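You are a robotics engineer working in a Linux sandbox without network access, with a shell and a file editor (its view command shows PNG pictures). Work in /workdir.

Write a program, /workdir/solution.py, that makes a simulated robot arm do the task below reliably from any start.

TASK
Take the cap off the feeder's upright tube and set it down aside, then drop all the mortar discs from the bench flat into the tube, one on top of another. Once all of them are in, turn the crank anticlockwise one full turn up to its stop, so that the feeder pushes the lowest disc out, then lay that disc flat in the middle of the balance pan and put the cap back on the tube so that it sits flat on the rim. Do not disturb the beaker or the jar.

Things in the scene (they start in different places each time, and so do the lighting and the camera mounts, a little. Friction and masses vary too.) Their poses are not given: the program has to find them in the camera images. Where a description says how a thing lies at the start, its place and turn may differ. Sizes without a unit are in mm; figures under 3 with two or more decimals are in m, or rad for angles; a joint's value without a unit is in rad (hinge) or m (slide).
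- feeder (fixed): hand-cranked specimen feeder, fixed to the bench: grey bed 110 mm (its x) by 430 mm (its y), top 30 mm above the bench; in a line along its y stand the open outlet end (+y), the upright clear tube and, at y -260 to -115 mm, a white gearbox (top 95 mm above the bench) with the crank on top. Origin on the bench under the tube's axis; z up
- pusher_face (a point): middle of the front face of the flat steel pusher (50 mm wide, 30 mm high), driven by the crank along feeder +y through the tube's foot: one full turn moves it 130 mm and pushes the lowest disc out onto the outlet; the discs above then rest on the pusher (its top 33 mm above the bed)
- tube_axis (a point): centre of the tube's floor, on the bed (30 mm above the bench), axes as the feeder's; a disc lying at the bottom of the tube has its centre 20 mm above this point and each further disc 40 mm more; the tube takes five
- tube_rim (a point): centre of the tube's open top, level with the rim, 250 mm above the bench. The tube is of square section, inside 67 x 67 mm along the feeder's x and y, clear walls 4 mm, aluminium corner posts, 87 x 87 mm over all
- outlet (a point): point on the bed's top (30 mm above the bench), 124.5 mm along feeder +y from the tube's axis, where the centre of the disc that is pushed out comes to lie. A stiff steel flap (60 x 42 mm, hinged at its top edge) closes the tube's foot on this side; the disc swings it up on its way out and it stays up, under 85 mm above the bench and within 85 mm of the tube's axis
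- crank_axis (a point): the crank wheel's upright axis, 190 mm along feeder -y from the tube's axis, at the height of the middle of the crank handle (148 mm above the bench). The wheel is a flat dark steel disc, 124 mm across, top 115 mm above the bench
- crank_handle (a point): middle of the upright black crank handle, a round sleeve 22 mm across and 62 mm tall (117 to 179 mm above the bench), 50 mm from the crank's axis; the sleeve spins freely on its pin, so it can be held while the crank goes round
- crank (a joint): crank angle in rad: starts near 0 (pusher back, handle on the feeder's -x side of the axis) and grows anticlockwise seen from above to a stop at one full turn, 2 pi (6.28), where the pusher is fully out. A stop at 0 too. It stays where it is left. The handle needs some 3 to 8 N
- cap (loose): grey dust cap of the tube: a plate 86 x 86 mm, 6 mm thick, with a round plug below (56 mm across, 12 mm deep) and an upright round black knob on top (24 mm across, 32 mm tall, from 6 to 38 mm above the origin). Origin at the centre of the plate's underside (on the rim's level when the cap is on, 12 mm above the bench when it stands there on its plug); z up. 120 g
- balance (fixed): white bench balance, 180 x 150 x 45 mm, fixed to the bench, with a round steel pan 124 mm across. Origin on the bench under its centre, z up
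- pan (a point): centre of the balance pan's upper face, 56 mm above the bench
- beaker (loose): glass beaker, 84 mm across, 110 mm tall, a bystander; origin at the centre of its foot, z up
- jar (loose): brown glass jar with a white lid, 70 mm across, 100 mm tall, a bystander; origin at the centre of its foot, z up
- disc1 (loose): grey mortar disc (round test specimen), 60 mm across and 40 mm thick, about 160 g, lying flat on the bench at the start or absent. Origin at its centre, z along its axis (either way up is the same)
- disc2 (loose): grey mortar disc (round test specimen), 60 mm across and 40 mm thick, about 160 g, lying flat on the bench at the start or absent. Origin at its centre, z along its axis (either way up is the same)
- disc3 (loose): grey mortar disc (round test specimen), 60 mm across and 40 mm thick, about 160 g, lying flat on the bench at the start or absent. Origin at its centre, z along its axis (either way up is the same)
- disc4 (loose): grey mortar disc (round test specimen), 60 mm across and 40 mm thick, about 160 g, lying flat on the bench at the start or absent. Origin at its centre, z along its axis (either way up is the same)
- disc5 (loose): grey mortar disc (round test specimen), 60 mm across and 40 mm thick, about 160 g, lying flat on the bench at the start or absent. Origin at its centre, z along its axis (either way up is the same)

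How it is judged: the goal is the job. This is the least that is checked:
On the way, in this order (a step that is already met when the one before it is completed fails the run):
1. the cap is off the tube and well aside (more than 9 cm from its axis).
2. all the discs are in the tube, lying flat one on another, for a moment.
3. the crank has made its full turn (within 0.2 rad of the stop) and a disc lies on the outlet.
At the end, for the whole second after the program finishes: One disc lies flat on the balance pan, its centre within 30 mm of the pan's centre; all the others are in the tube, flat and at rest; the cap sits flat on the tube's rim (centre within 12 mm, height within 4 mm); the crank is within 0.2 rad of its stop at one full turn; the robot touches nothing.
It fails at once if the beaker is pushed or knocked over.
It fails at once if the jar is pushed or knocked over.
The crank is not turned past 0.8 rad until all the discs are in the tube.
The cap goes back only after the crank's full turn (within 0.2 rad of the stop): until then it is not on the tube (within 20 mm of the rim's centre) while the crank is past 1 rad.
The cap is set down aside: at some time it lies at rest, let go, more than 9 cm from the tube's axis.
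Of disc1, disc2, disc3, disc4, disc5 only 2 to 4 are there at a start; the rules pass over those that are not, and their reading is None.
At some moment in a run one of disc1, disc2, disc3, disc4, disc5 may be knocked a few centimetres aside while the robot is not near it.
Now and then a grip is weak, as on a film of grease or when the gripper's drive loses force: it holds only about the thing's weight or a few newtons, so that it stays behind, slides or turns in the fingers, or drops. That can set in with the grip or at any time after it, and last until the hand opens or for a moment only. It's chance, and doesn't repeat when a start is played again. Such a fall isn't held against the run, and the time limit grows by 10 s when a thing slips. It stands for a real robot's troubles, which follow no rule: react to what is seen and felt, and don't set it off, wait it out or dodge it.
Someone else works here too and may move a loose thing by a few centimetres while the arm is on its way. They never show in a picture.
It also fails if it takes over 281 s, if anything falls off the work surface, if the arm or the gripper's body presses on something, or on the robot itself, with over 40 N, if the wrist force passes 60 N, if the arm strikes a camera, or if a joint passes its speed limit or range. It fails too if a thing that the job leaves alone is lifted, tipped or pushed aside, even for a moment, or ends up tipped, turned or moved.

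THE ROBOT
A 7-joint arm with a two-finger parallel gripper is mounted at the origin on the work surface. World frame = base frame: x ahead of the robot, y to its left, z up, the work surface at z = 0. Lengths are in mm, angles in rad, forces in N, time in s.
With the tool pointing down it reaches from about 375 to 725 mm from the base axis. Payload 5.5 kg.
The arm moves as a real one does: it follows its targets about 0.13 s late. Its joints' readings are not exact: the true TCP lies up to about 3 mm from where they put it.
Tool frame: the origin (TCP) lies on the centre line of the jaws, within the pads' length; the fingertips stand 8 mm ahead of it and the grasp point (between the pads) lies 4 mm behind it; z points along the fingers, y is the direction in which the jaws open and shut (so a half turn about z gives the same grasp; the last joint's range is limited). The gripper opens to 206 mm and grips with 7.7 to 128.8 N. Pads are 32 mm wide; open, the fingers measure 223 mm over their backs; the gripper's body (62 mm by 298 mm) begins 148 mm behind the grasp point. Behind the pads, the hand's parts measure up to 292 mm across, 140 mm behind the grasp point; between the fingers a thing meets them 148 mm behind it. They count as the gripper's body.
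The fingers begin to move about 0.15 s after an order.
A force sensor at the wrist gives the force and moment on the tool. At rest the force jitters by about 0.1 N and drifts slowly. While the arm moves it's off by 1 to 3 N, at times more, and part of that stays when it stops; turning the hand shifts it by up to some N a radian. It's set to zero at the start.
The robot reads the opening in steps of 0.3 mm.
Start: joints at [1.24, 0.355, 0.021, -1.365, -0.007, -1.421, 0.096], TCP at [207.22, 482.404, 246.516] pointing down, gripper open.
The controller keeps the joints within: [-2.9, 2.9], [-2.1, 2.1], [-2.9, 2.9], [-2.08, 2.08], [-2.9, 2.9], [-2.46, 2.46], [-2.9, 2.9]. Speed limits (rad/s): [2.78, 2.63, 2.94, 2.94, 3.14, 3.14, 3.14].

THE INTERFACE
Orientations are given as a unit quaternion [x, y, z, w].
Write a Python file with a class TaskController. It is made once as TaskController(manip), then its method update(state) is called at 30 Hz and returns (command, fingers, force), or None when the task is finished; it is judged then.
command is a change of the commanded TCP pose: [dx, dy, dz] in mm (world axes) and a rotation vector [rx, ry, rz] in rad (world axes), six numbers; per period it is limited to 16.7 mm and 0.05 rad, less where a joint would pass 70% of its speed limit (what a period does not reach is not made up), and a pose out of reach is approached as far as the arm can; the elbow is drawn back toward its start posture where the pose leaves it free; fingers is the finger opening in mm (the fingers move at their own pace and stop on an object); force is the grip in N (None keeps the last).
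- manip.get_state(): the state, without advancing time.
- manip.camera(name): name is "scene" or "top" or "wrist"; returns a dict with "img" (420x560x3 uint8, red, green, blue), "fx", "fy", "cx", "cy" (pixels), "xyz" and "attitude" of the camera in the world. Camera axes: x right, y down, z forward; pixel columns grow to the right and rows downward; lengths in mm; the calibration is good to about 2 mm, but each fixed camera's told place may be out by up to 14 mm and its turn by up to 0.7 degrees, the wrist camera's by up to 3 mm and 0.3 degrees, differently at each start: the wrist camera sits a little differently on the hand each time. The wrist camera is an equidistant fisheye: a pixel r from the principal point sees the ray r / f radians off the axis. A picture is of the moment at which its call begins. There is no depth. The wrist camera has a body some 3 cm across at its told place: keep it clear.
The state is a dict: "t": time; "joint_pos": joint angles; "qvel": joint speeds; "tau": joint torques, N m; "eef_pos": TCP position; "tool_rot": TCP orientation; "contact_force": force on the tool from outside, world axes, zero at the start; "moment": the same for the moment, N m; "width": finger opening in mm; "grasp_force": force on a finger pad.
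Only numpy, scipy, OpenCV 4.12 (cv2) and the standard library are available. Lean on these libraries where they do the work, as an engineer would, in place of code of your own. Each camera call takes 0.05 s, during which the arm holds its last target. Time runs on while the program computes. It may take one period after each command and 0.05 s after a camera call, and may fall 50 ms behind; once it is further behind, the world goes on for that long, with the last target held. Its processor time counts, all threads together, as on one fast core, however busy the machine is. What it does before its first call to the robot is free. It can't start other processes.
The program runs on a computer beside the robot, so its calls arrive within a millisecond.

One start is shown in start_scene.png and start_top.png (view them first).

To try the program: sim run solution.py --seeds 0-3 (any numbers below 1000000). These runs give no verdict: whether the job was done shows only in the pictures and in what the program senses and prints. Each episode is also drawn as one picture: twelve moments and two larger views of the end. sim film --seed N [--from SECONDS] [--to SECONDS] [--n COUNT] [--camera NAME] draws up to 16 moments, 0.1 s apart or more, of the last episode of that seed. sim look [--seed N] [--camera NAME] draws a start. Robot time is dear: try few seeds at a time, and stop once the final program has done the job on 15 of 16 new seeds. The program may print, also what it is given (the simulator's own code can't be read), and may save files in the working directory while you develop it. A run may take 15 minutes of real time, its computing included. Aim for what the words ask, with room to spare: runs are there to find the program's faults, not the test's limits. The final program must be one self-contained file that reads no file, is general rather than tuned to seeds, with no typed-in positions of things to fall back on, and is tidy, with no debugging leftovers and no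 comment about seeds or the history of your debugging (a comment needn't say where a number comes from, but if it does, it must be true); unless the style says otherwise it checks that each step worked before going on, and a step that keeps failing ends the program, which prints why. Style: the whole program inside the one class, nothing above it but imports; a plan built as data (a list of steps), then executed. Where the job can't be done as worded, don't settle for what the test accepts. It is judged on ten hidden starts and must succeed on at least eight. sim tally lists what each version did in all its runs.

View /workdir/start_scene.png

View /workdir/start_top.png

```bash
cd /workdir; ls -la; sim --help; sim run --help; sim look --help; sim film --help; nproc; python3 -c "import cv2,scipy,numpy;print(cv2.__version__,scipy.__version__,numpy.__version__)"
```

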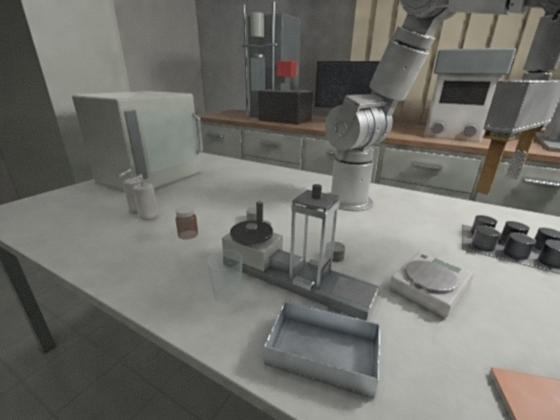

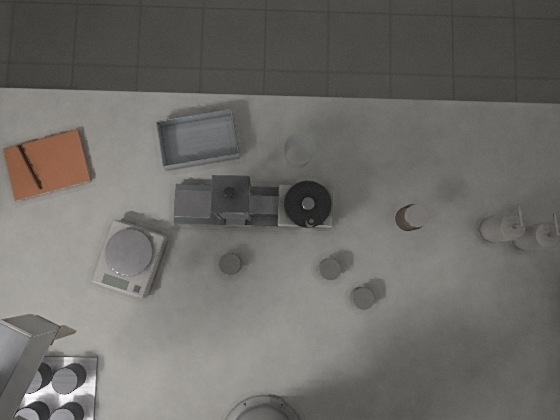

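```text
total 568
drwxr-xr-x  3 agent agent   4096 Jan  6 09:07 .
drwxr-xr-x 23 root  root    4096 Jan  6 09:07 ..
drwxr-xr-x  2 agent agent   4096 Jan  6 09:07 pics
-rw-r--r--  1 agent agent 295807 Jan  1  1970 start_scene.png
-rw-r--r--  1 agent agent 269858 Jan  1  1970 start_top.png
usage: sim [-h] {run,look,film,tally} ...

positional arguments:
  {run,look,film,tally}

options:
  -h, --help            show this help message and exit
usage: sim run [-h] [--seeds SEEDS] [--film] program

positional arguments:
  program

options:
  -h, --help     show this help message and exit
  --seeds SEEDS
  --film
usage: sim look [-h] [--seed SEED] [--camera CAMERA]

options:
  -h, --help       show this help message and exit
  --seed SEED
  --camera CAMERA
usage: sim film [-h] [--seed SEED] [--from START] [--to STOP] [--n N]
                [--camera CAMERA]

options:
  -h, --help       show this help message and exit
  --seed SEED
  --from START
  --to STOP
  --n N
  --camera CAMERA
4
4.12.0 1.16.1 2.3.5
```

```bash
cd /workdir; for s in 0 1 2 3 4 5 6 7; do sim look --seed $s --camera top; done; sim look --seed 0 --camera wrist; sim look --seed 1; ls -la pics
```

```text
picture: /workdir/pics/look_1.png
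picture: /workdir/pics/look_2.png
picture: /workdir/pics/look_3.png
picture: /workdir/pics/look_4.png
picture: /workdir/pics/look_5.png
picture: /workdir/pics/look_6.png
picture: /workdir/pics/look_7.png
picture: /workdir/pics/look_8.png
picture: /workdir/pics/look_9.png
picture: /workdir/pics/look_10.png
total 2696
drwxr-xr-x 2 agent agent   4096 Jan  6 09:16 .
drwxr-xr-x 3 agent agent   4096 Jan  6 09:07 ..
-rw-r--r-- 1 agent agent 267187 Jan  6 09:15 look_1.png
-rw-r--r-- 1 agent agent 277775 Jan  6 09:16 look_10.png
-rw-r--r-- 1 agent agent 271211 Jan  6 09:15 look_2.png
-rw-r--r-- 1 agent agent 271510 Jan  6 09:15 look_3.png
-rw-r--r-- 1 agent agent 270881 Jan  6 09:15 look_4.png
-rw-r--r-- 1 agent agent 267520 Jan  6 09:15 look_5.png
-rw-r--r-- 1 agent agent 270117 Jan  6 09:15 look_6.png
-rw-r--r-- 1 agent agent 270201 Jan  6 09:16 look_7.png
-rw-r--r-- 1 agent agent 271256 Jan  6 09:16 look_8.png
-rw-r--r-- 1 agent agent 294239 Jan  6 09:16 look_9.png
```

```bash
cd /workdir; python3 -c "
import cv2,numpy as np
I=[cv2.imread(f'pics/look_{i}.png') for i in range(1,10)]
cv2.imwrite('m.png',np.vstack([np.hstack(I[i:i+3]) for i in (0,3,6)]))"
```

View /workdir/m.png

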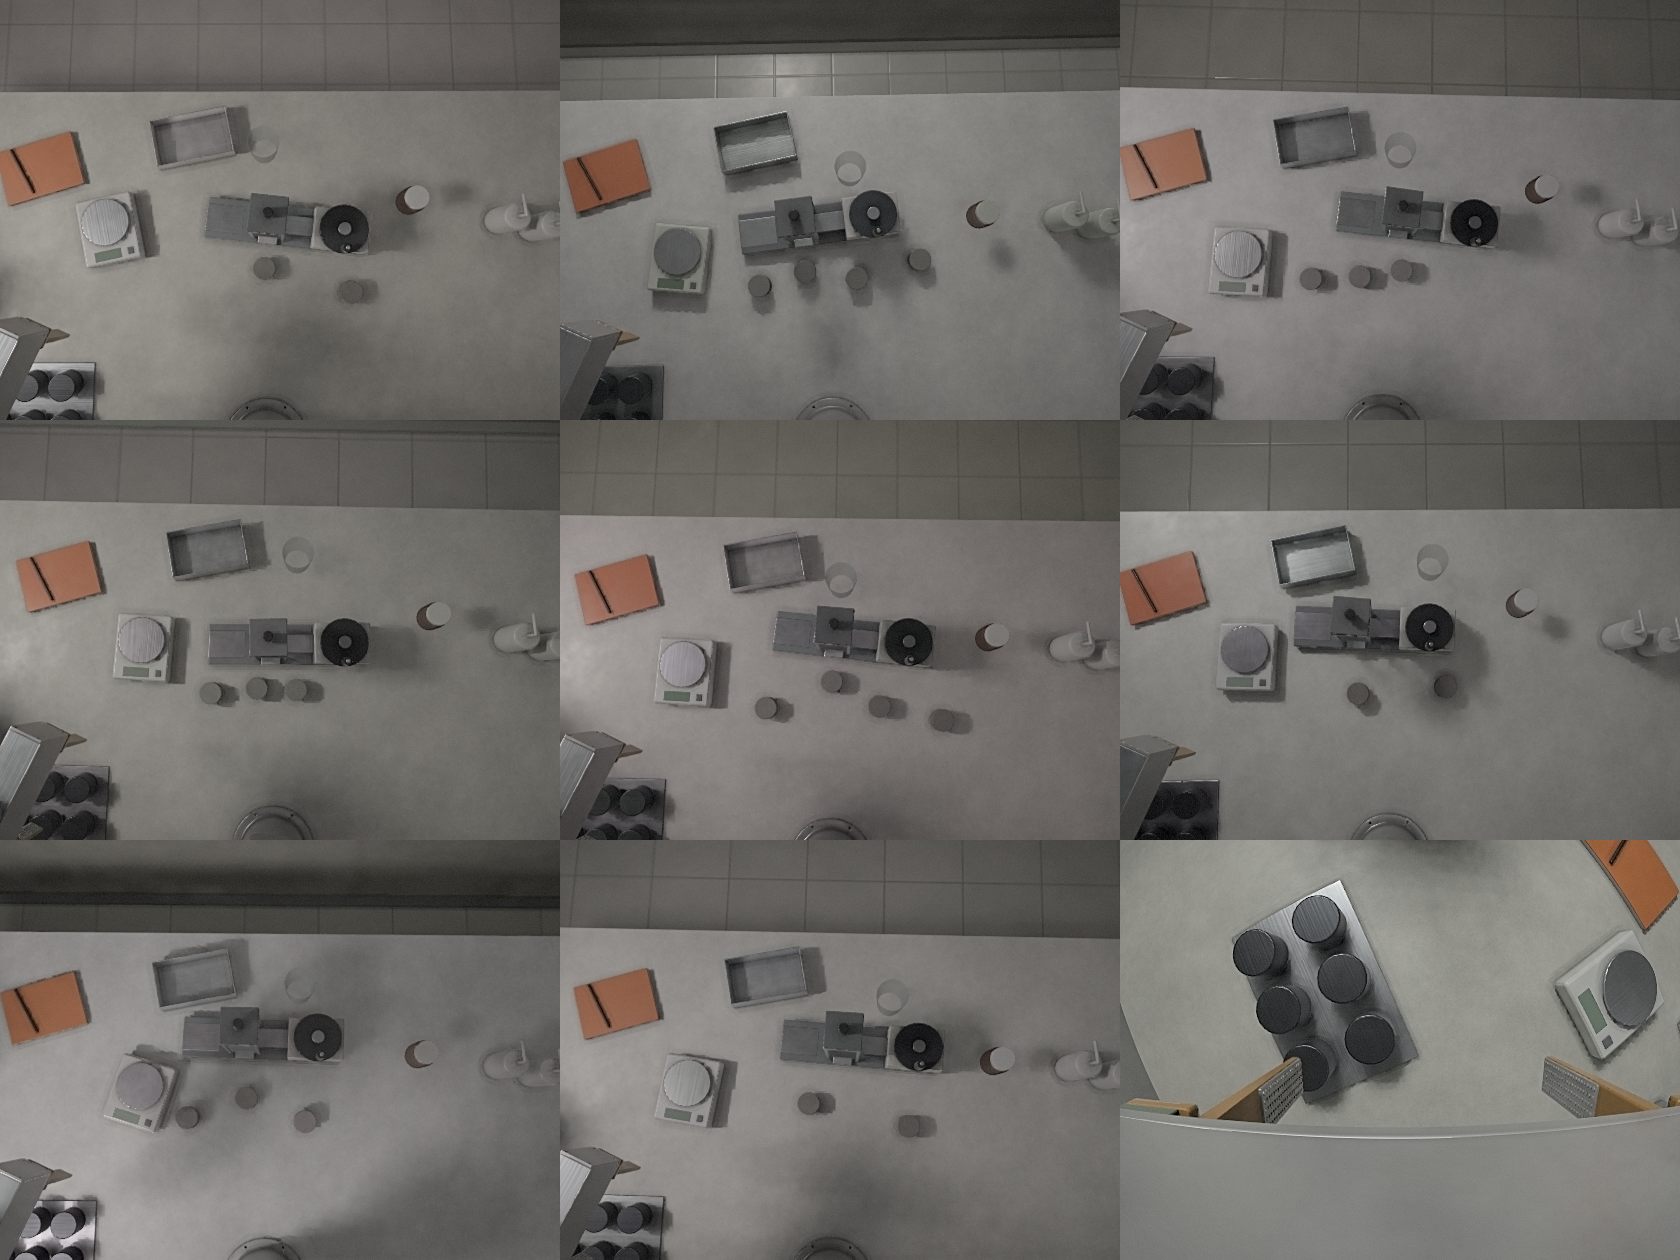

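```bash
mkdir -p /workdir/d; cd /workdir; cat > ex0.py <<'E'
import numpy as np, cv2, pickle
from scipy.spatial.transform import Rotation as R
np.set_printoptions(precision=3,suppress=True)
class TaskController:
    def __init__(s,m):
        s.m=m
        st=m.get_state(); print(st)
        Rt=R.from_quat(st['tool_rot']);print(Rt.as_matrix())
        for n in ('scene','top','wrist'):
            c=m.camera(n); print(n,{k:v for k,v in c.items() if k!='img'}); print(R.from_quat(c['attitude']).as_matrix())
        print(Rt.inv().apply(np.array(c['xyz'])-st['eef_pos']),(Rt.inv()*R.from_quat(c['attitude'])).as_matrix())
    def update(s,st): return None
E
sim run ex0.py --seeds 0
```

```text
seed 0: ran (1.45 s)
  peaks (forces smoothed over 0.04 s; joint_speed as a share of its limit): {'wrist_N': 0.04, 'joint_speed': 0.0}
  printed:
    {'t': 0.0, 'joint_pos': array([ 1.239,  0.355,  0.021, -1.366, -0.007, -1.422,  0.096]), 'qvel': array([-0.002, -0.001, -0.002, -0.   ,  0.001,  0.003,  0.   ]), 'tau': array([ -0.015, -64.239,  -3.583,  28.81 ,  -2.106,  -0.001,   0.015]), 'eef_pos': array([207.037, 482.046, 246.102]), 'tool_rot': array([ 0.835,  0.55 , -0.   ,  0.   ]), 'contact_force': array([0., 0., 0.]), 'moment': array([-0.004, -0.003, -0.006]), 'grasp_force': 0.0, 'width': 205.56899999999996}
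    [[ 0.395  0.919 -0.   ]
     [ 0.919 -0.395 -0.001]
     [-0.001 -0.    -1.   ]]
    scene {'fx': 290.3276401383388, 'fy': 290.3276401383388, 'cx': 279.49700986158723, 'cy': 210.33300754895131, 'xyz': array([1201.954,  305.773,  557.933]), 'attitude': array([ 0.443,  0.741, -0.429, -0.265])}
    [[-0.467  0.429 -0.773]
     [ 0.884  0.241 -0.401]
     [ 0.014 -0.871 -0.492]]
    top {'fx': 496.50234624967356, 'fy': 496.50234624967356, 'cx': 278.6287877642277, 'cy': 209.6964380665882, 'xyz': array([ 445.543,  -30.514, 1357.79 ]), 'attitude': array([-0.701,  0.71 , -0.044,  0.042])}
    [[-0.013 -0.992  0.122]
     [-1.     0.013 -0.003]
     [ 0.001 -0.122 -0.993]]
    wrist {'fx': 325.19226210127806, 'fy': 325.19226210127806, 'cx': 278.0358189728781, 'cy': 208.51648407198263, 'xyz': array([214.346, 554.694, 494.085]), 'attitude': array([ 0.975, -0.2  , -0.019,  0.093])}
    [[ 0.919 -0.387 -0.075]
     [-0.394 -0.903 -0.173]
     [-0.001  0.188 -0.982]]
    [  69.398  -21.974 -248.049] [[ 0.    -0.982 -0.187]
     [ 1.     0.    -0.001]
     [ 0.001 -0.187  0.982]]
1 run
```

```bash
cd /workdir; cat > ex1.py <<'E'
import numpy as np, cv2, pickle, time
from scipy.spatial.transform import Rotation as R
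np.set_printoptions(precision=3,suppress=True)
class TaskController:
    def __init__(s,m):
        s.m=m; s.st=m.get_state(); s.p=np.array(s.st['eef_pos']); s.r=R.from_quat(s.st['tool_rot']); s.w=100; s.g=s.run(); s.D=[]
    def move(s,p,yaw,v=350):
        r=R.from_euler('z',yaw)*R.from_euler('x',np.pi); p=np.array(p,float)
        p0,r0=s.p.copy(),s.r; rv=(r*r0.inv()).as_rotvec()
        n=int(30*max(1.6*np.linalg.norm(p-p0)/v,1.6*np.linalg.norm(rv)/1.2,.4))
        for i in range(1,n+1):
            u=(1-np.cos(np.pi*i/n))/2
            pn=p0+u*(p-p0); rn=R.from_rotvec(u*rv)*r0
            c=np.r_[pn-s.p,(rn*s.r.inv()).as_rotvec()]; s.p,s.r=pn,rn
            yield c
        for i in range(15): yield np.zeros(6)
        print(round(s.st['t'],2),s.st['eef_pos']-p,(R.from_quat(s.st['tool_rot'])*r.inv()).as_rotvec(),s.st['joint_pos'],s.st['contact_force'])
    def snap(s,n):
        c=s.m.camera(n); c['name']=n; c['st']=s.st; s.D.append(c)
        if n=='wrist':
            Rt=R.from_quat(s.st['tool_rot'])
            print('   ',Rt.inv().apply(np.array(c['xyz'])-s.st['eef_pos']),(Rt.inv()*R.from_quat(c['attitude'])).as_rotvec())
    def run(s):
        s.snap('top'); s.snap('scene')
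        yield from s.move([207,482,380],1.16)
        for p,y in [([500,330,250],0.6),([500,150,380],0),([540,0,340],0),([540,-170,340],0),([400,-100,330],0),([400,-100,200],0),([400,0,340],0),([560,100,340],1.57)]:
            yield from s.move(p,y); s.snap('wrist')
        s.snap('top'); s.snap('scene')
        pickle.dump(s.D,open(f'd/ex1_{int(time.time())}.pkl','wb'))
    def update(s,st):
        s.st=st
        try: return next(s.g),s.w,None
        except StopIteration: return None
E
sim run ex1.py --seeds 1; ls d
python3 -c "
import cv2,numpy as np,pickle,glob
D=pickle.load(open(sorted(glob.glob('d/ex1*'))[-1],'rb'))
I=[d['img'][:,:,::-1] for d in D]
cv2.imwrite('m.png',np.vstack([np.hstack(I[i:i+3]) for i in (0,3,6,9)]))"
```

View /workdir/m.png

```text
seed 1: ran (15.17 s)
  peaks (forces smoothed over 0.04 s; joint_speed as a share of its limit): {'wrist_N': 3.99, 'joint_speed': 0.39}
  printed:
    1.2 [-0.493 -0.468 -0.646] [-0.001  0.001  0.001] [ 1.197  0.347  0.097 -1.006 -0.034 -1.791  0.12 ] [-0.031  0.139 -0.013]
    3.3 [ 0.357  2.15  -0.417] [ 0.001 -0.     0.001] [ 0.675  0.54  -0.021 -1.075  0.012 -1.526  0.054] [-1.672 -0.561 -0.103]
        [  69.396  -21.98  -248.047] [-0.147 -0.149  1.565]
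    4.85 [0.142 2.296 0.526] [ 0.002 -0.001  0.002] [ 0.425  0.383 -0.073 -0.963  0.029 -1.794  0.362] [-3.149 -0.044  0.141]
        [  69.395  -21.981 -248.05 ] [-0.147 -0.149  1.565]
    6.1 [-0.306  4.545 -0.511] [0.004 0.001 0.006] [ 0.122  0.406 -0.052 -1.04   0.025 -1.696  0.071] [-3.577  0.456  0.231]
        [  69.396  -21.984 -248.048] [-0.147 -0.149  1.565]
    7.42 [2.2   2.565 0.033] [ 0.    -0.002  0.006] [-0.218  0.461  0.    -0.951  0.    -1.728 -0.223] [-3.516 -0.125  0.239]
        [  69.396  -21.978 -248.05 ] [-0.147 -0.149  1.565]
    8.67 [ 0.09  -0.644  0.587] [-0.002 -0.    -0.   ] [-0.066  0.114 -0.075 -1.45   0.007 -1.578 -0.14 ] [-3.86   0.022  0.046]
        [  69.397  -21.98  -248.048] [-0.147 -0.149  1.565]
    9.78 [0.71  0.067 0.28 ] [-0.    -0.001 -0.001] [-0.039  0.172 -0.107 -1.748  0.019 -1.222 -0.15 ] [-3.47  -0.184  0.126]
        [  69.395  -21.977 -248.05 ] [-0.147 -0.149  1.565]
    11.1 [0.64  1.46  1.449] [ 0.001 -0.004  0.002] [ 0.117  0.066  0.003 -1.47   0.001 -1.6    0.118] [-3.316  0.066  0.146]
        [  69.399  -21.975 -248.048] [-0.147 -0.149  1.565]
    13.72 [ 0.54  -1.299  0.736] [-0.002 -0.001 -0.001] [ 0.108  0.408  0.263 -1.019 -0.106 -1.726 -1.236] [ 0.55   0.808 -0.241]
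        [  69.401  -21.978 -248.046] [-0.147 -0.149  1.565]
seed 1 drawn, picture: /workdir/pics/film_2_1.png
1 run
ex1_1799227056.pkl
```

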